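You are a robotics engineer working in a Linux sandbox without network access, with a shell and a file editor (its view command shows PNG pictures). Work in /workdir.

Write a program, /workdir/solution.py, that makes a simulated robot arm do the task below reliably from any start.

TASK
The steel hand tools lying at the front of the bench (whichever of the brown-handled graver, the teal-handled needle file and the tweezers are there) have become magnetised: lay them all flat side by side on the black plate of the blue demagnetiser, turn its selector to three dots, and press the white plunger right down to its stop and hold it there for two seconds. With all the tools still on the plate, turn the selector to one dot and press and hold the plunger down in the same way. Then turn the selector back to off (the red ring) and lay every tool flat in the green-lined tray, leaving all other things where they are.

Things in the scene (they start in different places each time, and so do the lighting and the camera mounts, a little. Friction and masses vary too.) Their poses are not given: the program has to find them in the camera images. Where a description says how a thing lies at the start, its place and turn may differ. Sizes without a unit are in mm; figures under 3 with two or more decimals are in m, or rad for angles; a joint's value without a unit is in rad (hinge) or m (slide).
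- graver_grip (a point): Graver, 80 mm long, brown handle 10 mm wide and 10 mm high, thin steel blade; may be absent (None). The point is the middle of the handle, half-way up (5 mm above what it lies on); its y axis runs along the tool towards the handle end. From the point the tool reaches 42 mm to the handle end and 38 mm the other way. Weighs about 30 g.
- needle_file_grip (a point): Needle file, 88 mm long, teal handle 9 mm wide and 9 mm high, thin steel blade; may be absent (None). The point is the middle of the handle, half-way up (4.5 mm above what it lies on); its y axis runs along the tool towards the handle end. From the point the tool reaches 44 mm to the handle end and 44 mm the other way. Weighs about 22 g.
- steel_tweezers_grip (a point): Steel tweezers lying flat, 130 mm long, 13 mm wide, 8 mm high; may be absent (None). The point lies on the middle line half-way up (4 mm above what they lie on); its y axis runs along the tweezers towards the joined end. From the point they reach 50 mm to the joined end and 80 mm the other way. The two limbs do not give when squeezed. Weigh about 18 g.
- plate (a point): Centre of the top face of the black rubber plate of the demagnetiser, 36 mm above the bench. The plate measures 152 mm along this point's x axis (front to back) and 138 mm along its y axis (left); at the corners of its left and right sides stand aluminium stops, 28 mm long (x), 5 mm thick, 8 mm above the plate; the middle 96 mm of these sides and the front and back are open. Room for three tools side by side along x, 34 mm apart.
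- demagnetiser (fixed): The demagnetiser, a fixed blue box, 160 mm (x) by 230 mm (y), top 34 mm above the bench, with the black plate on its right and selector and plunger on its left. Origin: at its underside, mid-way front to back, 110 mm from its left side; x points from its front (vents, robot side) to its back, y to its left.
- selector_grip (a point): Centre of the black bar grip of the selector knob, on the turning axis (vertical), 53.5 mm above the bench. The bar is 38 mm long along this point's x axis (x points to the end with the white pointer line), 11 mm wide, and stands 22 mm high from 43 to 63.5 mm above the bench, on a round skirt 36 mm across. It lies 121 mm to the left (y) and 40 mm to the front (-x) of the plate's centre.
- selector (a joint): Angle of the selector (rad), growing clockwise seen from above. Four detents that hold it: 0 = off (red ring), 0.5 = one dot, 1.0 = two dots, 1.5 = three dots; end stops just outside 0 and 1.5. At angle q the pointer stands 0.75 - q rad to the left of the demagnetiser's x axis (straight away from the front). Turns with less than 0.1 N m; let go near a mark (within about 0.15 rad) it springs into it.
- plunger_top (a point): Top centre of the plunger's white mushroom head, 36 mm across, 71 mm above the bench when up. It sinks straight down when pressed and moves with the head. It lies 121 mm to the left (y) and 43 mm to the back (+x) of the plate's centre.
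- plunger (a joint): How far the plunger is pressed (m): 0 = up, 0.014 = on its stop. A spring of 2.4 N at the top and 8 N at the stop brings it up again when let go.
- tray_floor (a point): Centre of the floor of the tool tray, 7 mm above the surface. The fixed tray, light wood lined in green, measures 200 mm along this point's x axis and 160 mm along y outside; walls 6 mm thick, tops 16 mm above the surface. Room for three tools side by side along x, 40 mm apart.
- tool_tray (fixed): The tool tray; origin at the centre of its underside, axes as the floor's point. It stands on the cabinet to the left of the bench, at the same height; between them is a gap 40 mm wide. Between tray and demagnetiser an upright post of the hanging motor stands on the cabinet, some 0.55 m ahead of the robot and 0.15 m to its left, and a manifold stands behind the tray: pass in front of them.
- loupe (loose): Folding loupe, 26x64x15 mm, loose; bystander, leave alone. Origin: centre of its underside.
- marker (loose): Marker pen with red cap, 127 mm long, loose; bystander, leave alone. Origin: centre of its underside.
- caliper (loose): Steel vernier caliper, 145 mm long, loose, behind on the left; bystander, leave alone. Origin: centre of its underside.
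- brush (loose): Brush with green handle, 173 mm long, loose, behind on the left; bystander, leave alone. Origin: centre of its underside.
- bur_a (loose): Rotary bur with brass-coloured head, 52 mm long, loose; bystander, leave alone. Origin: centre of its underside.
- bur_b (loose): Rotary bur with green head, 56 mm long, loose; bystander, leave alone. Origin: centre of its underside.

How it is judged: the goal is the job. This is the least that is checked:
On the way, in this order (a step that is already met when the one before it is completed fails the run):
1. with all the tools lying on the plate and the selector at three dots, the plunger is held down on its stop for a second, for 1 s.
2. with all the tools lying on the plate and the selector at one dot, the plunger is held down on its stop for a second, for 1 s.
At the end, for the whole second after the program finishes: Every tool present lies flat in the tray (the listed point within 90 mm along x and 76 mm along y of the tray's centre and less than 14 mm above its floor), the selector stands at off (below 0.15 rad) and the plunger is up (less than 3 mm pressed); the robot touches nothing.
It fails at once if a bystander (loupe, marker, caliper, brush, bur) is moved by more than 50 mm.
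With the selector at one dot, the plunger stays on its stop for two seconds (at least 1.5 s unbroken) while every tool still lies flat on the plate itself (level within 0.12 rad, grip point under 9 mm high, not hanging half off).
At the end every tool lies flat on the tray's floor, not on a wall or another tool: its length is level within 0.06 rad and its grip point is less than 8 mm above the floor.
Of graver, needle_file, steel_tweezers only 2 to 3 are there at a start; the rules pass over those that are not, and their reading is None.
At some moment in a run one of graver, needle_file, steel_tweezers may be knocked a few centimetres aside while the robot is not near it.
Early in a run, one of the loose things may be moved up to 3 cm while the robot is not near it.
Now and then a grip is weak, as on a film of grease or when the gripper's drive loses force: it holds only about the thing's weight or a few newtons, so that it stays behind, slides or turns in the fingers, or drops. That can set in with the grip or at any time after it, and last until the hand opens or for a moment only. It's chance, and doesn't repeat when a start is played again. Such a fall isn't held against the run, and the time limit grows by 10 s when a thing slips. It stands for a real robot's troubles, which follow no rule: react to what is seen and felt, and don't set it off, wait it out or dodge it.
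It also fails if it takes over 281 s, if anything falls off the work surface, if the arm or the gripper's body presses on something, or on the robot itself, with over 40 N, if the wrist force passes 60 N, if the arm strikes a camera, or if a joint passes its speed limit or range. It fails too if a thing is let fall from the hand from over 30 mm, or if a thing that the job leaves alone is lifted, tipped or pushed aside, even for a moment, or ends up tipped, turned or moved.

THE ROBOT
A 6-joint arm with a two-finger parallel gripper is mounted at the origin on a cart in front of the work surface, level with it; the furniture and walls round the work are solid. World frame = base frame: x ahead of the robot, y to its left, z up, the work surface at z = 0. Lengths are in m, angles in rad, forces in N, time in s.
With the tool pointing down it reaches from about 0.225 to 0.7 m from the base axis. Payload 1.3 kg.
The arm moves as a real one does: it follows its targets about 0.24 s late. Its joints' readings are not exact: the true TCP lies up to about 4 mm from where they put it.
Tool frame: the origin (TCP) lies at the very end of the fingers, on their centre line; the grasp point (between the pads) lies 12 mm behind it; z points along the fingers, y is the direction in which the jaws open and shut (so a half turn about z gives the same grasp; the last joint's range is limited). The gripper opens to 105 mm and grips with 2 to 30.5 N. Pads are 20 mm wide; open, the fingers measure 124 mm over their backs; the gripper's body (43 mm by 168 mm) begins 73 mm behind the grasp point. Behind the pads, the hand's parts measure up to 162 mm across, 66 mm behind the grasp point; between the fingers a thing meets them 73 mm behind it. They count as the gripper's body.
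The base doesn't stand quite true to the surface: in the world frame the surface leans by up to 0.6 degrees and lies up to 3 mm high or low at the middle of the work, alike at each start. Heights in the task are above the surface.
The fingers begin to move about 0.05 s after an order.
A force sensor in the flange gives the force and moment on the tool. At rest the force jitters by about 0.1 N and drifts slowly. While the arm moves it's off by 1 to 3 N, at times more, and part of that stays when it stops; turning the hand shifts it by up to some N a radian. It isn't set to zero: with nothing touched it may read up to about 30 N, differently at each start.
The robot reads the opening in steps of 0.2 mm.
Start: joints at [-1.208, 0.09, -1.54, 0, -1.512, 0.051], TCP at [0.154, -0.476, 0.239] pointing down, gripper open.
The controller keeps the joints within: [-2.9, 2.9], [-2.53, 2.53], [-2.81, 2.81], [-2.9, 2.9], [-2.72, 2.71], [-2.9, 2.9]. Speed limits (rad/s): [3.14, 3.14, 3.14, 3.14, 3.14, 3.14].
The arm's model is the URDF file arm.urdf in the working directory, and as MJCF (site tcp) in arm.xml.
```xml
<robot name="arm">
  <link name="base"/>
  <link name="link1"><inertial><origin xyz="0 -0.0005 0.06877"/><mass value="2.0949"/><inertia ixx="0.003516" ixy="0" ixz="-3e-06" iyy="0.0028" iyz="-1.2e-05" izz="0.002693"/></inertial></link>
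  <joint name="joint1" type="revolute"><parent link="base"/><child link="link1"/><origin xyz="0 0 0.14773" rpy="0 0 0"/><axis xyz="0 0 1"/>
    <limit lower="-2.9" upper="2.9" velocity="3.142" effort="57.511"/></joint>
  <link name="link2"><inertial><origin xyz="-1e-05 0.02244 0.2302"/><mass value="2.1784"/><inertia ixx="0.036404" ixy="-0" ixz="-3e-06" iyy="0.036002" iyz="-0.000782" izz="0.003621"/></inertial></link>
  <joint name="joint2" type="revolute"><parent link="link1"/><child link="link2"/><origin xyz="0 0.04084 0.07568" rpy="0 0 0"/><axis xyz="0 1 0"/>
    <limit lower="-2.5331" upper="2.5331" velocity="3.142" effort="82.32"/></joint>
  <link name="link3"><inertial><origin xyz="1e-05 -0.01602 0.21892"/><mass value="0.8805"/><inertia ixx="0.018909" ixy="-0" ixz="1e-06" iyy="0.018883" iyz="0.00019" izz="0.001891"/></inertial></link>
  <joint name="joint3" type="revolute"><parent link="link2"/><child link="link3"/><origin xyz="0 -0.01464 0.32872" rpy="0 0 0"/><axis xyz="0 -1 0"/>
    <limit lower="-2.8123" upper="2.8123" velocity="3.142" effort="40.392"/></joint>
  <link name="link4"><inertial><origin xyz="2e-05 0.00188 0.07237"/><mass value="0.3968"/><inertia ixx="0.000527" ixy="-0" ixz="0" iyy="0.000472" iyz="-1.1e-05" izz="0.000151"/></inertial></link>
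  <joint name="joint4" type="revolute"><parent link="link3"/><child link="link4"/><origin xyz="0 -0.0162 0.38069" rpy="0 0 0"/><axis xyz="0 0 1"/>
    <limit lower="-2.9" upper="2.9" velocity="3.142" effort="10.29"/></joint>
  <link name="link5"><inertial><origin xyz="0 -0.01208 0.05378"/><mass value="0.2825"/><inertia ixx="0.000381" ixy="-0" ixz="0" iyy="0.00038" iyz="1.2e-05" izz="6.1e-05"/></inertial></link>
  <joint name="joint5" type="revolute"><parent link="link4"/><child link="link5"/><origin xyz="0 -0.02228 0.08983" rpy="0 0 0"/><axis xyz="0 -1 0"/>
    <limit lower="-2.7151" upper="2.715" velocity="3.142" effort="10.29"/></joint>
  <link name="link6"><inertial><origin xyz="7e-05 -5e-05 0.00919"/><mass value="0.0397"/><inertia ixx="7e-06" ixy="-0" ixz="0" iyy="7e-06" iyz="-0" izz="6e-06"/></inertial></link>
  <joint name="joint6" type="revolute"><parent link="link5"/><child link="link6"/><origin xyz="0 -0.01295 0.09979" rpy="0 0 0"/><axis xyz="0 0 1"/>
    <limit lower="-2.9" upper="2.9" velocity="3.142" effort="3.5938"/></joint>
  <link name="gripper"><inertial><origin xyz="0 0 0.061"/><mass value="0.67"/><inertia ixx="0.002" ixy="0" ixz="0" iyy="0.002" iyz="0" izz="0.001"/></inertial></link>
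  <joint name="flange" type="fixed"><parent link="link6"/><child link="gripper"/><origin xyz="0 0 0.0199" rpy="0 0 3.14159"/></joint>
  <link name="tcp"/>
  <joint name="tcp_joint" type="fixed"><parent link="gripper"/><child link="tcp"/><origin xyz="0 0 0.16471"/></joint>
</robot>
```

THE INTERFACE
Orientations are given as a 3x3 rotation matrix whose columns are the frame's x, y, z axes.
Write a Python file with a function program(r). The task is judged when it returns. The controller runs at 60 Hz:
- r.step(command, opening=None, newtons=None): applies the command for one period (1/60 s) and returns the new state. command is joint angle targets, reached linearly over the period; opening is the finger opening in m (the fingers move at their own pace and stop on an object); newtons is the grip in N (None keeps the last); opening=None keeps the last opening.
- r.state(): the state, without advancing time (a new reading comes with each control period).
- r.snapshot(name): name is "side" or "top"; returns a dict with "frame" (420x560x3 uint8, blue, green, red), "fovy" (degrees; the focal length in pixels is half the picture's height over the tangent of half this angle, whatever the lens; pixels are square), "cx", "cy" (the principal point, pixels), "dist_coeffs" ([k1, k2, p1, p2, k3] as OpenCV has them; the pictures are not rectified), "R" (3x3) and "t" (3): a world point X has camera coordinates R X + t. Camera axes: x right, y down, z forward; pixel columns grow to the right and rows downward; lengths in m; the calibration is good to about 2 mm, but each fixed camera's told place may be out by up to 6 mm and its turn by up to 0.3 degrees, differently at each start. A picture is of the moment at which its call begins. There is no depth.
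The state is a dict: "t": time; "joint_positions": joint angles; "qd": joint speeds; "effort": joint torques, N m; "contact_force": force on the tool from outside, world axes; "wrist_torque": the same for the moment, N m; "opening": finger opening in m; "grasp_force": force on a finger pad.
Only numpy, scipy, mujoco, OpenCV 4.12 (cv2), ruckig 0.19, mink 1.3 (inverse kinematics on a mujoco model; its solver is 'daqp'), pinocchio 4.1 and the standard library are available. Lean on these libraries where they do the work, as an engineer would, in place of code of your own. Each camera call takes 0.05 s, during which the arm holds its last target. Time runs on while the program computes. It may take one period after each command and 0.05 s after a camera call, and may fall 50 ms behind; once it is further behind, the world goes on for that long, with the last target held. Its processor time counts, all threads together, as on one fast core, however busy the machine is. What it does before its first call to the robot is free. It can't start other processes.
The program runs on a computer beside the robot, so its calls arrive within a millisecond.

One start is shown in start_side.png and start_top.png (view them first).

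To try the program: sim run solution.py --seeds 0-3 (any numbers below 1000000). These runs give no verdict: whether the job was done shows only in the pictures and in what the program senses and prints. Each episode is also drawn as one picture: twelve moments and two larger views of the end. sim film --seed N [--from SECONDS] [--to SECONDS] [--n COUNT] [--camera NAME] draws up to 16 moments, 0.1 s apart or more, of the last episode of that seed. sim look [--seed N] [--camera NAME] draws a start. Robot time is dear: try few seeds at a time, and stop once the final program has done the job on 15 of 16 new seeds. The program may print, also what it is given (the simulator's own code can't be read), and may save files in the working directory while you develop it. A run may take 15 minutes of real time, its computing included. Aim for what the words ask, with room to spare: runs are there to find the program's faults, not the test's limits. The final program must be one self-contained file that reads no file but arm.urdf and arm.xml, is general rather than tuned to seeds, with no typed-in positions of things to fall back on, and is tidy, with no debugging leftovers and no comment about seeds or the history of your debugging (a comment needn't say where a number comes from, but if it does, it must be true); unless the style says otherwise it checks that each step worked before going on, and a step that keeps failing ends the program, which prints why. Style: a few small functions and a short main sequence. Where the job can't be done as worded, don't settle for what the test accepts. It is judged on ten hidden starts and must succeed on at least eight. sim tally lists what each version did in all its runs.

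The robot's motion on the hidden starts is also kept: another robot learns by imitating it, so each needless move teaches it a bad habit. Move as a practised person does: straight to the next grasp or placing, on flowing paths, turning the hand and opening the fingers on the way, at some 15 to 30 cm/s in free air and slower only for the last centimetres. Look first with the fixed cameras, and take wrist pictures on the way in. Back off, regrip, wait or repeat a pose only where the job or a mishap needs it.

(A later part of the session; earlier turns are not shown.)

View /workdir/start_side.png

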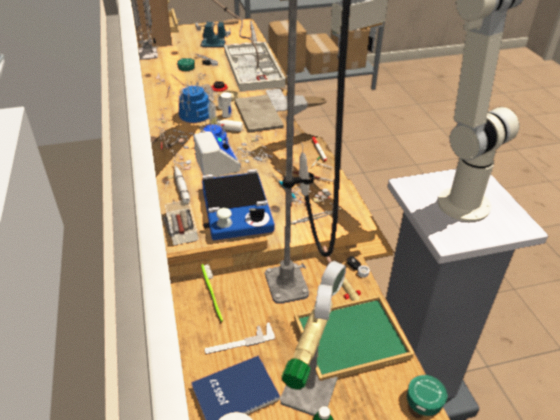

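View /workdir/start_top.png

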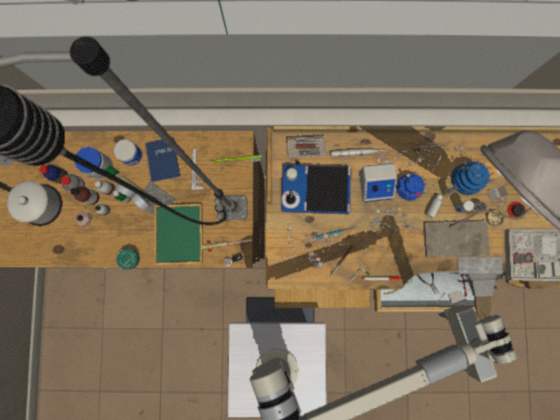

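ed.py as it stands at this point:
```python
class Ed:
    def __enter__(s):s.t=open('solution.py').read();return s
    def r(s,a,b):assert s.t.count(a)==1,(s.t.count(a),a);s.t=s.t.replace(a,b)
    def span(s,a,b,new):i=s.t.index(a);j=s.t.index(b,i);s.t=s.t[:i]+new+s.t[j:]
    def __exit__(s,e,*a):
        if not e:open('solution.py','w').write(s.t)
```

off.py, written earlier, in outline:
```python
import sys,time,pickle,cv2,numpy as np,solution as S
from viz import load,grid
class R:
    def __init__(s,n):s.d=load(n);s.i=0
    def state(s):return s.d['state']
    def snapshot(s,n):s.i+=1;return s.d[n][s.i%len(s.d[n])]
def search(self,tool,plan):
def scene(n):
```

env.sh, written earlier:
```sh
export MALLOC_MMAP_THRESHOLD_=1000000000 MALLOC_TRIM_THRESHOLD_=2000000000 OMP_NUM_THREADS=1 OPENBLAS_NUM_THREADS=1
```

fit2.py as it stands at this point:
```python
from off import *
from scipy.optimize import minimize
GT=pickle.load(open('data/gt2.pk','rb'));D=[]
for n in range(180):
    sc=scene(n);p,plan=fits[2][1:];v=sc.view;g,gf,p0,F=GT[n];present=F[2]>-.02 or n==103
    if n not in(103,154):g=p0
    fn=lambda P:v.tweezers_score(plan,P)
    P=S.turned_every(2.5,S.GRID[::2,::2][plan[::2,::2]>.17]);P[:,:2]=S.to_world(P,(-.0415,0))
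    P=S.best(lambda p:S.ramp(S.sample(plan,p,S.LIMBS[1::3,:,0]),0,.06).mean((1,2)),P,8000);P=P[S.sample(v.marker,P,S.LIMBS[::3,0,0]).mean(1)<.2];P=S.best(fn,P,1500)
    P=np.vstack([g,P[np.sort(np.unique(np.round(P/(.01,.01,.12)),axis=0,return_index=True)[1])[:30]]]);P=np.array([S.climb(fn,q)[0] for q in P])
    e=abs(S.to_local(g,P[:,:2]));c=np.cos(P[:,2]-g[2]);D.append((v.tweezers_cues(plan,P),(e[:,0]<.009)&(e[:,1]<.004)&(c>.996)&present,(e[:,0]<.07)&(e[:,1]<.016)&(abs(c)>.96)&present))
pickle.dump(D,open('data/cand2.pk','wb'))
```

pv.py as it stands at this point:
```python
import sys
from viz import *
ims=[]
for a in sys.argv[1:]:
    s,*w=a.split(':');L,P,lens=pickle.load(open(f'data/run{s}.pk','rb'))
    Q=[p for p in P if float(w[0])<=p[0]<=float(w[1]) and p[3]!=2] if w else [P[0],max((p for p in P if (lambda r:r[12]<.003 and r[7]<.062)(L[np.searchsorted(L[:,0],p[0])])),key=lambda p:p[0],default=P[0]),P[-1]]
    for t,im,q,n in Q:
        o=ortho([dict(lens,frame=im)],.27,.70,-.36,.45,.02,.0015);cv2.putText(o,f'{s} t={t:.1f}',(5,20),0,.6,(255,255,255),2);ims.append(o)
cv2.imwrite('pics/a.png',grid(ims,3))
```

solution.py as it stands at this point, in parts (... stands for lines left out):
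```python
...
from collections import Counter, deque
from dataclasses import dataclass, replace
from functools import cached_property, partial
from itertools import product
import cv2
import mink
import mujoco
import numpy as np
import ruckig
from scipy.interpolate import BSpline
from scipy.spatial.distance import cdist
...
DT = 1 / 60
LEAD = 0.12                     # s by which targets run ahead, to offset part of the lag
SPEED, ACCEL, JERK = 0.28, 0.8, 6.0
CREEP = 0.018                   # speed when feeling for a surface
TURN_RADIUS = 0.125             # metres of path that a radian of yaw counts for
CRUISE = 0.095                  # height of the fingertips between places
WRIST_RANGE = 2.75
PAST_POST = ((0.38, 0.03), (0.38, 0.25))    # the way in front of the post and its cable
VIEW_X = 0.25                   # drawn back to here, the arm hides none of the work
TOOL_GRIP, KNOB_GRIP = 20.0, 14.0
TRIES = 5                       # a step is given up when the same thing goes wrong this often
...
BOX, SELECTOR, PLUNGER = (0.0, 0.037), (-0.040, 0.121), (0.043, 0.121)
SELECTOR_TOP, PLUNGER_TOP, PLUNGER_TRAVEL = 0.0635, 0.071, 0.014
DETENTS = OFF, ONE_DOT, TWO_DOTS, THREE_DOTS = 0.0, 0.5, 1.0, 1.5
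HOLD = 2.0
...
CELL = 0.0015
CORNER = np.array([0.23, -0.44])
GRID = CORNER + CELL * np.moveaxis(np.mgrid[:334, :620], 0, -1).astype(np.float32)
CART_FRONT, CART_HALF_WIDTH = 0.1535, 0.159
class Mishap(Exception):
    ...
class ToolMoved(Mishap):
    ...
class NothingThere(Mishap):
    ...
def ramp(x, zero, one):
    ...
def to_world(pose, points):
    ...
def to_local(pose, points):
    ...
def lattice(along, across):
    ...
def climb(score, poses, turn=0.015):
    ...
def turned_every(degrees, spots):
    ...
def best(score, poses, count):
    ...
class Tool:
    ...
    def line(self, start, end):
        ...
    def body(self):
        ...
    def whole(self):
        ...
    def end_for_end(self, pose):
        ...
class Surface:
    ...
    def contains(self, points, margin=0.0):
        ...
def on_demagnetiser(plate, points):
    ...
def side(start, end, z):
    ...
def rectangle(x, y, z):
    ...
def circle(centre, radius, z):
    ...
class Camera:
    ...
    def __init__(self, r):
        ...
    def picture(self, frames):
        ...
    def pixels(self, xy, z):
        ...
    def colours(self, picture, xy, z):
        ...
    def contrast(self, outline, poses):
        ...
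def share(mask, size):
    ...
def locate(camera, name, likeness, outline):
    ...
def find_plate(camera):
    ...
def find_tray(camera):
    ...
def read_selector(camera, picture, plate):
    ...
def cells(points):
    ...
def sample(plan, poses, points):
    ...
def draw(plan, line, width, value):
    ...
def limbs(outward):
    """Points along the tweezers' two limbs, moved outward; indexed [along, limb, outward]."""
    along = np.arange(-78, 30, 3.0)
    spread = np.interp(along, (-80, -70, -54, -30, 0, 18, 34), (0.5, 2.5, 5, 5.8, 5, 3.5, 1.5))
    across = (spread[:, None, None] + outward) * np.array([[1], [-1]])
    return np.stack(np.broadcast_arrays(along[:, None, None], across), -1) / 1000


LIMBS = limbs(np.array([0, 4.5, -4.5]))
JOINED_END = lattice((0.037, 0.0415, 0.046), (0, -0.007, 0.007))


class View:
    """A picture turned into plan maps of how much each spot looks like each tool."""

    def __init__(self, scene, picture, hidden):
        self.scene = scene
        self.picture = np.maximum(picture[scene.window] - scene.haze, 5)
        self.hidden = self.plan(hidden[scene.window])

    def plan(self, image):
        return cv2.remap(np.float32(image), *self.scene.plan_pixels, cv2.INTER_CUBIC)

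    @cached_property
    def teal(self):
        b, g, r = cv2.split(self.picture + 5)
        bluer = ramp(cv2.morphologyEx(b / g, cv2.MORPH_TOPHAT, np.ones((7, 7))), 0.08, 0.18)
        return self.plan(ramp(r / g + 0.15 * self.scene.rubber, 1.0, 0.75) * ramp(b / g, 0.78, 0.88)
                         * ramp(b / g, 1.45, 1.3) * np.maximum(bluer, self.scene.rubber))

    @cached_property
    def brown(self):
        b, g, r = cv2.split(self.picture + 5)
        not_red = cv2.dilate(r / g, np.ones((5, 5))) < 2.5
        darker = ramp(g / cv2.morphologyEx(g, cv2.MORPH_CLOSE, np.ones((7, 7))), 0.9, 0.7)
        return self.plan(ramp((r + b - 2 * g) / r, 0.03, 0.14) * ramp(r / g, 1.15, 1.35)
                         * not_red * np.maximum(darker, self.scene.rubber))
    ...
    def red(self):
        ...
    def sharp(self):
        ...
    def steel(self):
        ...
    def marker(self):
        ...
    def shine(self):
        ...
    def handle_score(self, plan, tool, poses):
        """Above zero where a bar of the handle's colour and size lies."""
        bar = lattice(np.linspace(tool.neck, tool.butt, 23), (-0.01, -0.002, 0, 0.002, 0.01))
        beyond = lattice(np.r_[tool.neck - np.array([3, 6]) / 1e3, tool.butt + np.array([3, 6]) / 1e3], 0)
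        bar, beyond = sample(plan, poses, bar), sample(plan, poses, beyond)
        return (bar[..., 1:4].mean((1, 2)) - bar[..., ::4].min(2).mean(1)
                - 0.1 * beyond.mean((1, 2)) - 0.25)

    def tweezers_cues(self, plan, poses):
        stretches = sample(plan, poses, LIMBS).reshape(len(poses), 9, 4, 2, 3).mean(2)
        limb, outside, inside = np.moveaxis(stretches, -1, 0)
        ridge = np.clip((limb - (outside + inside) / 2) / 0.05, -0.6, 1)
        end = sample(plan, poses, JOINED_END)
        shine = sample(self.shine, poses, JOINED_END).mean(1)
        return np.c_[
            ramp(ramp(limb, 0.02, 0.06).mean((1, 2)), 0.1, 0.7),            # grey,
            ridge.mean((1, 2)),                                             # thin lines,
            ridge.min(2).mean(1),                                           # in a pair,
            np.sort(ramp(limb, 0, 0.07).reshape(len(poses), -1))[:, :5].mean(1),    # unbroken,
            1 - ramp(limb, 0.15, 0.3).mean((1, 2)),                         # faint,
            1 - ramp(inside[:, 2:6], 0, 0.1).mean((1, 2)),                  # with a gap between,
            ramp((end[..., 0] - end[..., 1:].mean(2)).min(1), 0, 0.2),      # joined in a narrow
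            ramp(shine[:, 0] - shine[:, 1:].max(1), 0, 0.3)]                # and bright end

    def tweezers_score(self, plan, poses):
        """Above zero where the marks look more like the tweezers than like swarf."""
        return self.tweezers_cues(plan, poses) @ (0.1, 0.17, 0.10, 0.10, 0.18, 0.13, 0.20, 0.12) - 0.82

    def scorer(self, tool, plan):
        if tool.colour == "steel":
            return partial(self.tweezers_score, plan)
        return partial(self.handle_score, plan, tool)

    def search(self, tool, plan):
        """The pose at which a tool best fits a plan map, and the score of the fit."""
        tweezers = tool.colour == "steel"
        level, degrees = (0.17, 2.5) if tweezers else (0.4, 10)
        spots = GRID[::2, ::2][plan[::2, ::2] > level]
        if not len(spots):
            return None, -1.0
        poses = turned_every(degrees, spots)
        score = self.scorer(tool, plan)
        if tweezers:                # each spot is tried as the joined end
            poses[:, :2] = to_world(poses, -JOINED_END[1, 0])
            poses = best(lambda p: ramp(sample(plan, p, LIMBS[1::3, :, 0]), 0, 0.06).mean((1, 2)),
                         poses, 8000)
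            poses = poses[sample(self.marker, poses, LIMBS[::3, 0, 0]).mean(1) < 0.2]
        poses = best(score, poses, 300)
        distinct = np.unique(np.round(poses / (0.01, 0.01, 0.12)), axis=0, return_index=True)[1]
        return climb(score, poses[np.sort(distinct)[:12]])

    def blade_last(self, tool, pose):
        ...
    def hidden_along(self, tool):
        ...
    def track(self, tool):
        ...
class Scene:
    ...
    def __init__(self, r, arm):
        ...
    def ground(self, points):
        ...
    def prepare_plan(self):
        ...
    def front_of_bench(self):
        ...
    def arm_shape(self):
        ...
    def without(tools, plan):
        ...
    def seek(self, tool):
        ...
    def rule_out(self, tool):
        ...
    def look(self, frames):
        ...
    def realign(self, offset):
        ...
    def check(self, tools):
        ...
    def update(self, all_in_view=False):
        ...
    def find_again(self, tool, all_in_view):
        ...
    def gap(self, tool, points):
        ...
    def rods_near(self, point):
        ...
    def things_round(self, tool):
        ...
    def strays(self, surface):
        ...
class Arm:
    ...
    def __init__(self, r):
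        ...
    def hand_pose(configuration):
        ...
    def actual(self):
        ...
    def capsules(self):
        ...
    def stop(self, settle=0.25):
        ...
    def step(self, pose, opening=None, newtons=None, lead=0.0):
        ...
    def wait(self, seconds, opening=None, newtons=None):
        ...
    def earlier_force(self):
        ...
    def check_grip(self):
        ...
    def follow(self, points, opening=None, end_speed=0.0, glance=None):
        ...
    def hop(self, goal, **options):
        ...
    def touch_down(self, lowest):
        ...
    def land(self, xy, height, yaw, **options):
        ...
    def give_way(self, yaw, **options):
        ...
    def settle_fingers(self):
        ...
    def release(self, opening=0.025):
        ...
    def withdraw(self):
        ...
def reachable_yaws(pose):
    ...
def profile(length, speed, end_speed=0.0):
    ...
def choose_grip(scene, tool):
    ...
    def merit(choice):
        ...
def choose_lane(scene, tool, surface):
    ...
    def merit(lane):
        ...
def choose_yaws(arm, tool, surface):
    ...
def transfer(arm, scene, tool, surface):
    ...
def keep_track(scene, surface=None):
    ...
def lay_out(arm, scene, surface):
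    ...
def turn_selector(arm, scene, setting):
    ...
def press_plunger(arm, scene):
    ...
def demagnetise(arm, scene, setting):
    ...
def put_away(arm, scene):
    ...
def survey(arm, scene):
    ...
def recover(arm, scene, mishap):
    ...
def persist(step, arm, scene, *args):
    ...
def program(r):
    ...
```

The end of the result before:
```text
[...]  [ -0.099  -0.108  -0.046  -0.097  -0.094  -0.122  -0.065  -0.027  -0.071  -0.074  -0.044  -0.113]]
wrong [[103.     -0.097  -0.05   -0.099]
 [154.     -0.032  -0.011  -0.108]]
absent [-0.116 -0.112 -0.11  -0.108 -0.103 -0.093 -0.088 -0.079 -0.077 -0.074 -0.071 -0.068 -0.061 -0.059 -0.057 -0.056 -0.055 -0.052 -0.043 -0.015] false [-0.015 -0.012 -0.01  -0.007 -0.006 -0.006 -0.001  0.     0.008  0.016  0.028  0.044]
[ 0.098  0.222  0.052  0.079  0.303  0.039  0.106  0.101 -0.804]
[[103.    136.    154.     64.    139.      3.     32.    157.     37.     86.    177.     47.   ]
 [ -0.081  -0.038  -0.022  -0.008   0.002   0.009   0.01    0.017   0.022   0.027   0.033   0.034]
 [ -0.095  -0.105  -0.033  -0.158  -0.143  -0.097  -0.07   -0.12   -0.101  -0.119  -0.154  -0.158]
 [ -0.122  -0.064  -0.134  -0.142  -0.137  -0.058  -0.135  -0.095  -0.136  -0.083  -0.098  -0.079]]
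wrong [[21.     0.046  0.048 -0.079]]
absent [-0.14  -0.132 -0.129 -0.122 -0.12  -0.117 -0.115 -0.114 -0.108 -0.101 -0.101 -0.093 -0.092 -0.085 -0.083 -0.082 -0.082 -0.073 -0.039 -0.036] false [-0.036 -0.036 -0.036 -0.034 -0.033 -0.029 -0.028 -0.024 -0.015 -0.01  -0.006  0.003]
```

```bash
cd /workdir; . ./env.sh; python3 - <<'E'
from ed import Ed
with Ed() as e:
    e.r("        return self.tweezers_cues(plan, poses) @ (0.1, 0.17, 0.10, 0.10, 0.18, 0.13, 0.20, 0.12) - 0.82","        weights = (0.10, 0.22, 0.05, 0.08, 0.30, 0.04, 0.11, 0.10)\n        return self.tweezers_cues(plan, poses) @ weights - 0.775")
E
python3 - <<'E'
from off import *
GT=pickle.load(open('data/gt2.pk','rb'));ims=[];A=[]
for n in range(180):
    sc=scene(n);F=np.array([f[0] for f in fits]);A.append(F);g,gf,p0,F0=GT[n];present=F0[2]>-.02 or n==103;p=fits[2][1]
    mv=any(sc.look(1).track(x) is None for x in sc.tools for _ in range(2))
    if present!=any(t.colour=='steel' for t in sc.tools) or (present and np.linalg.norm(p[:2]-p0[:2])>.007) or any(-.1<f<.25 for f in F[:2]) or mv:
        print(n,F,p,present,mv);im=pic(sc)[::-1,::-1][100:,290:].copy();cv2.putText(im,str(n),(5,225),0,.6,(255,255,255),2);ims.append(im)
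print(np.percentile(np.array(A)[:,2],[15,20,30,50]));cv2.imwrite('pics/a.png',grid(ims,5))
E
```

View /workdir/pics/a.png

```text
21 [0.547 0.729 0.076] [ 0.451 -0.109  4.595] True False
71 [0.25  0.331 0.122] [ 0.42  -0.047 -0.011] True False
79 [ 0.553  0.731 -0.006] [ 0.303 -0.37   1.724] False False
103 [-0.187  0.721 -0.046] [ 0.427 -0.137  4.756] True False
146 [ 0.201  0.742 -0.106] [ 0.397 -0.186  4.255] False False
152 [0.509 0.719 0.097] [ 0.381 -0.188  5.131] True False
154 [-0.182  0.685  0.008] [ 0.451 -0.165  4.803] True False
162 [ 0.486  0.739 -0.01 ] [ 0.295 -0.266  1.77 ] False False
[0.051 0.075 0.11  0.142]
```

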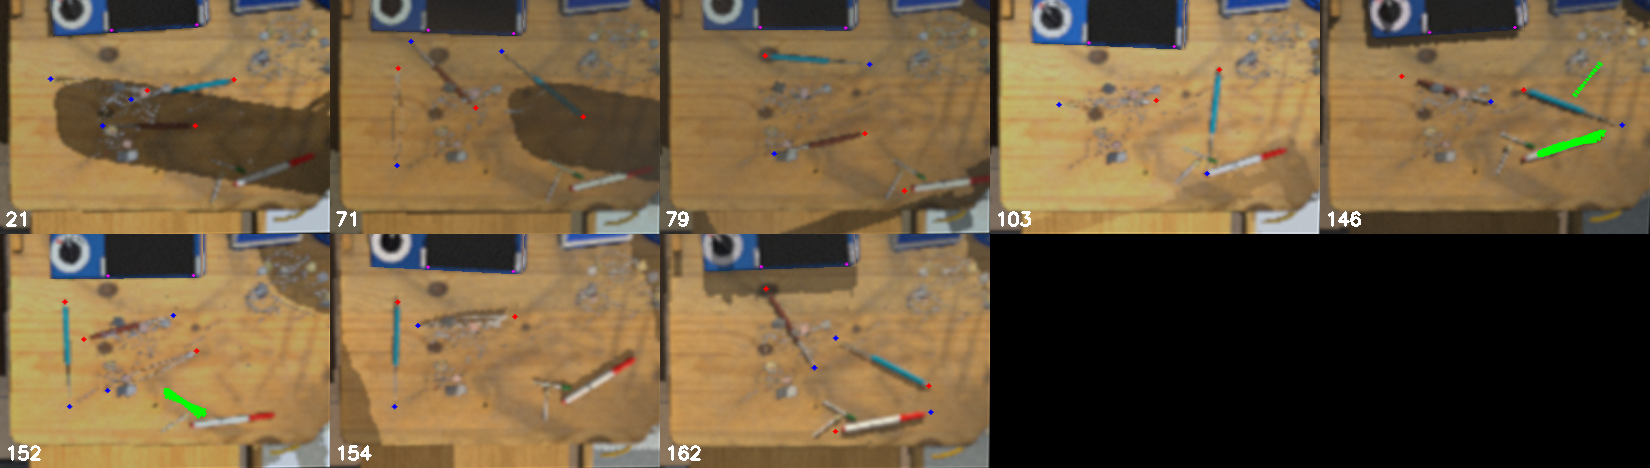

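```bash
cd /workdir; . ./env.sh; python3 - <<'E'
from ed import Ed
with Ed() as e:
    e.span("    @cached_property\n    def marker","    @cached_property\n    def shine","")
    e.r("            poses = poses[sample(self.marker, poses, LIMBS[::3, 0, 0]).mean(1) < 0.2]\n","")
    e.span("    def tweezers_cues","    def scorer",'''    def tweezers_score(self, plan, poses):
        """Above zero where the marks look more like the tweezers than like swarf."""
        stretches = sample(plan, poses, LIMBS).reshape(len(poses), 9, 4, 2, 3).mean(2)
        limb, outside, inside = np.moveaxis(stretches, -1, 0)
        ridge = np.clip((limb - (outside + inside) / 2) / 0.05, -0.6, 1)
        faintest = np.sort(limb.reshape(len(poses), -1))[:, :5]
        gap = inside[:, 2:6]
        end = sample(plan, poses, JOINED_END)
        shine = sample(self.shine, poses, JOINED_END).mean(1)
        return (0.10 * ramp(ramp(limb, 0.02, 0.06).mean((1, 2)), 0.1, 0.7)          # grey
                + 0.22 * ridge.mean((1, 2))                                         # thin lines,
                + 0.05 * ridge.min(2).mean(1)                                       # paired,
                + 0.08 * ramp(faintest, 0, 0.07).mean(1)                            # unbroken,
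                + 0.11 * ramp((end[..., 0] - end[..., 1:].mean(2)).min(1), 0, 0.2)  # with a narrow,
                + 0.10 * ramp(shine[:, 0] - shine[:, 1:].max(1), 0, 0.3)            # bright end;
                - 0.30 * ramp(limb, 0.15, 0.3).mean((1, 2))                         # not bold,
                - 0.04 * ramp(gap, 0, 0.1).mean((1, 2))                             # not filled in,
                - 0.40 * ramp(np.median(gap, axis=(1, 2)), 0.1, 0.18)               # nor solid, as a pen is
                - 0.435)

''')
E
cat > v2.py <<'E'
from off import *
GT=pickle.load(open('data/gt2.pk','rb'));A=[];N=[]
for n in range(180):
    sc=scene(n);F=np.array([f[0] for f in fits]);g,gf,p0,F0=GT[n];present=F0[2]>-.02 or n==103;p=fits[2][1]
    if present!=any(t.colour=='steel' for t in sc.tools) or (present and (np.linalg.norm(p[:2]-p0[:2])>.007 or F[2]<.04)):print(n,F,p,present)
    if not present:A.append(F[2])
    else:
        t=[t for t in sc.tools if t.colour=='steel'];pl=sc.without(t,fits[2][2]);p,f=sc.view.search(t[0],pl);r=sc.rods_near(p[:2])
        if len(r) and np.linalg.norm(r-p[:2],axis=1).min()<.035:N.append(f)
print('absent',np.sort(A),'runner-up near bystanders',np.sort(N)[-8:])
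E
python3 v2.py
```

```text
21 [0.547 0.729 0.076] [ 0.451 -0.109  4.595] True
32 [-0.161  0.733  0.039] [ 0.426 -0.111  6.186] True
64 [0.596 0.737 0.023] [ 0.42  -0.136  6.132] True
103 [-0.187  0.721 -0.052] [ 0.426 -0.136  4.752] True
136 [ 0.406  0.677 -0.004] [ 0.425 -0.103  2.603] True
139 [0.531 0.679 0.017] [ 0.418 -0.106  0.   ] True
152 [0.509 0.719 0.097] [ 0.381 -0.188  5.131] True
154 [-0.182  0.685 -0.002] [ 0.448 -0.135  1.671] True
absent [-0.119 -0.11  -0.106 -0.101 -0.098 -0.097 -0.091 -0.09  -0.086 -0.086 -0.082 -0.078 -0.067 -0.064 -0.064 -0.061 -0.06  -0.056 -0.051 -0.049] runner-up near bystanders [-0.059 -0.049 -0.049 -0.046 -0.028 -0.021 -0.013  0.034]
```

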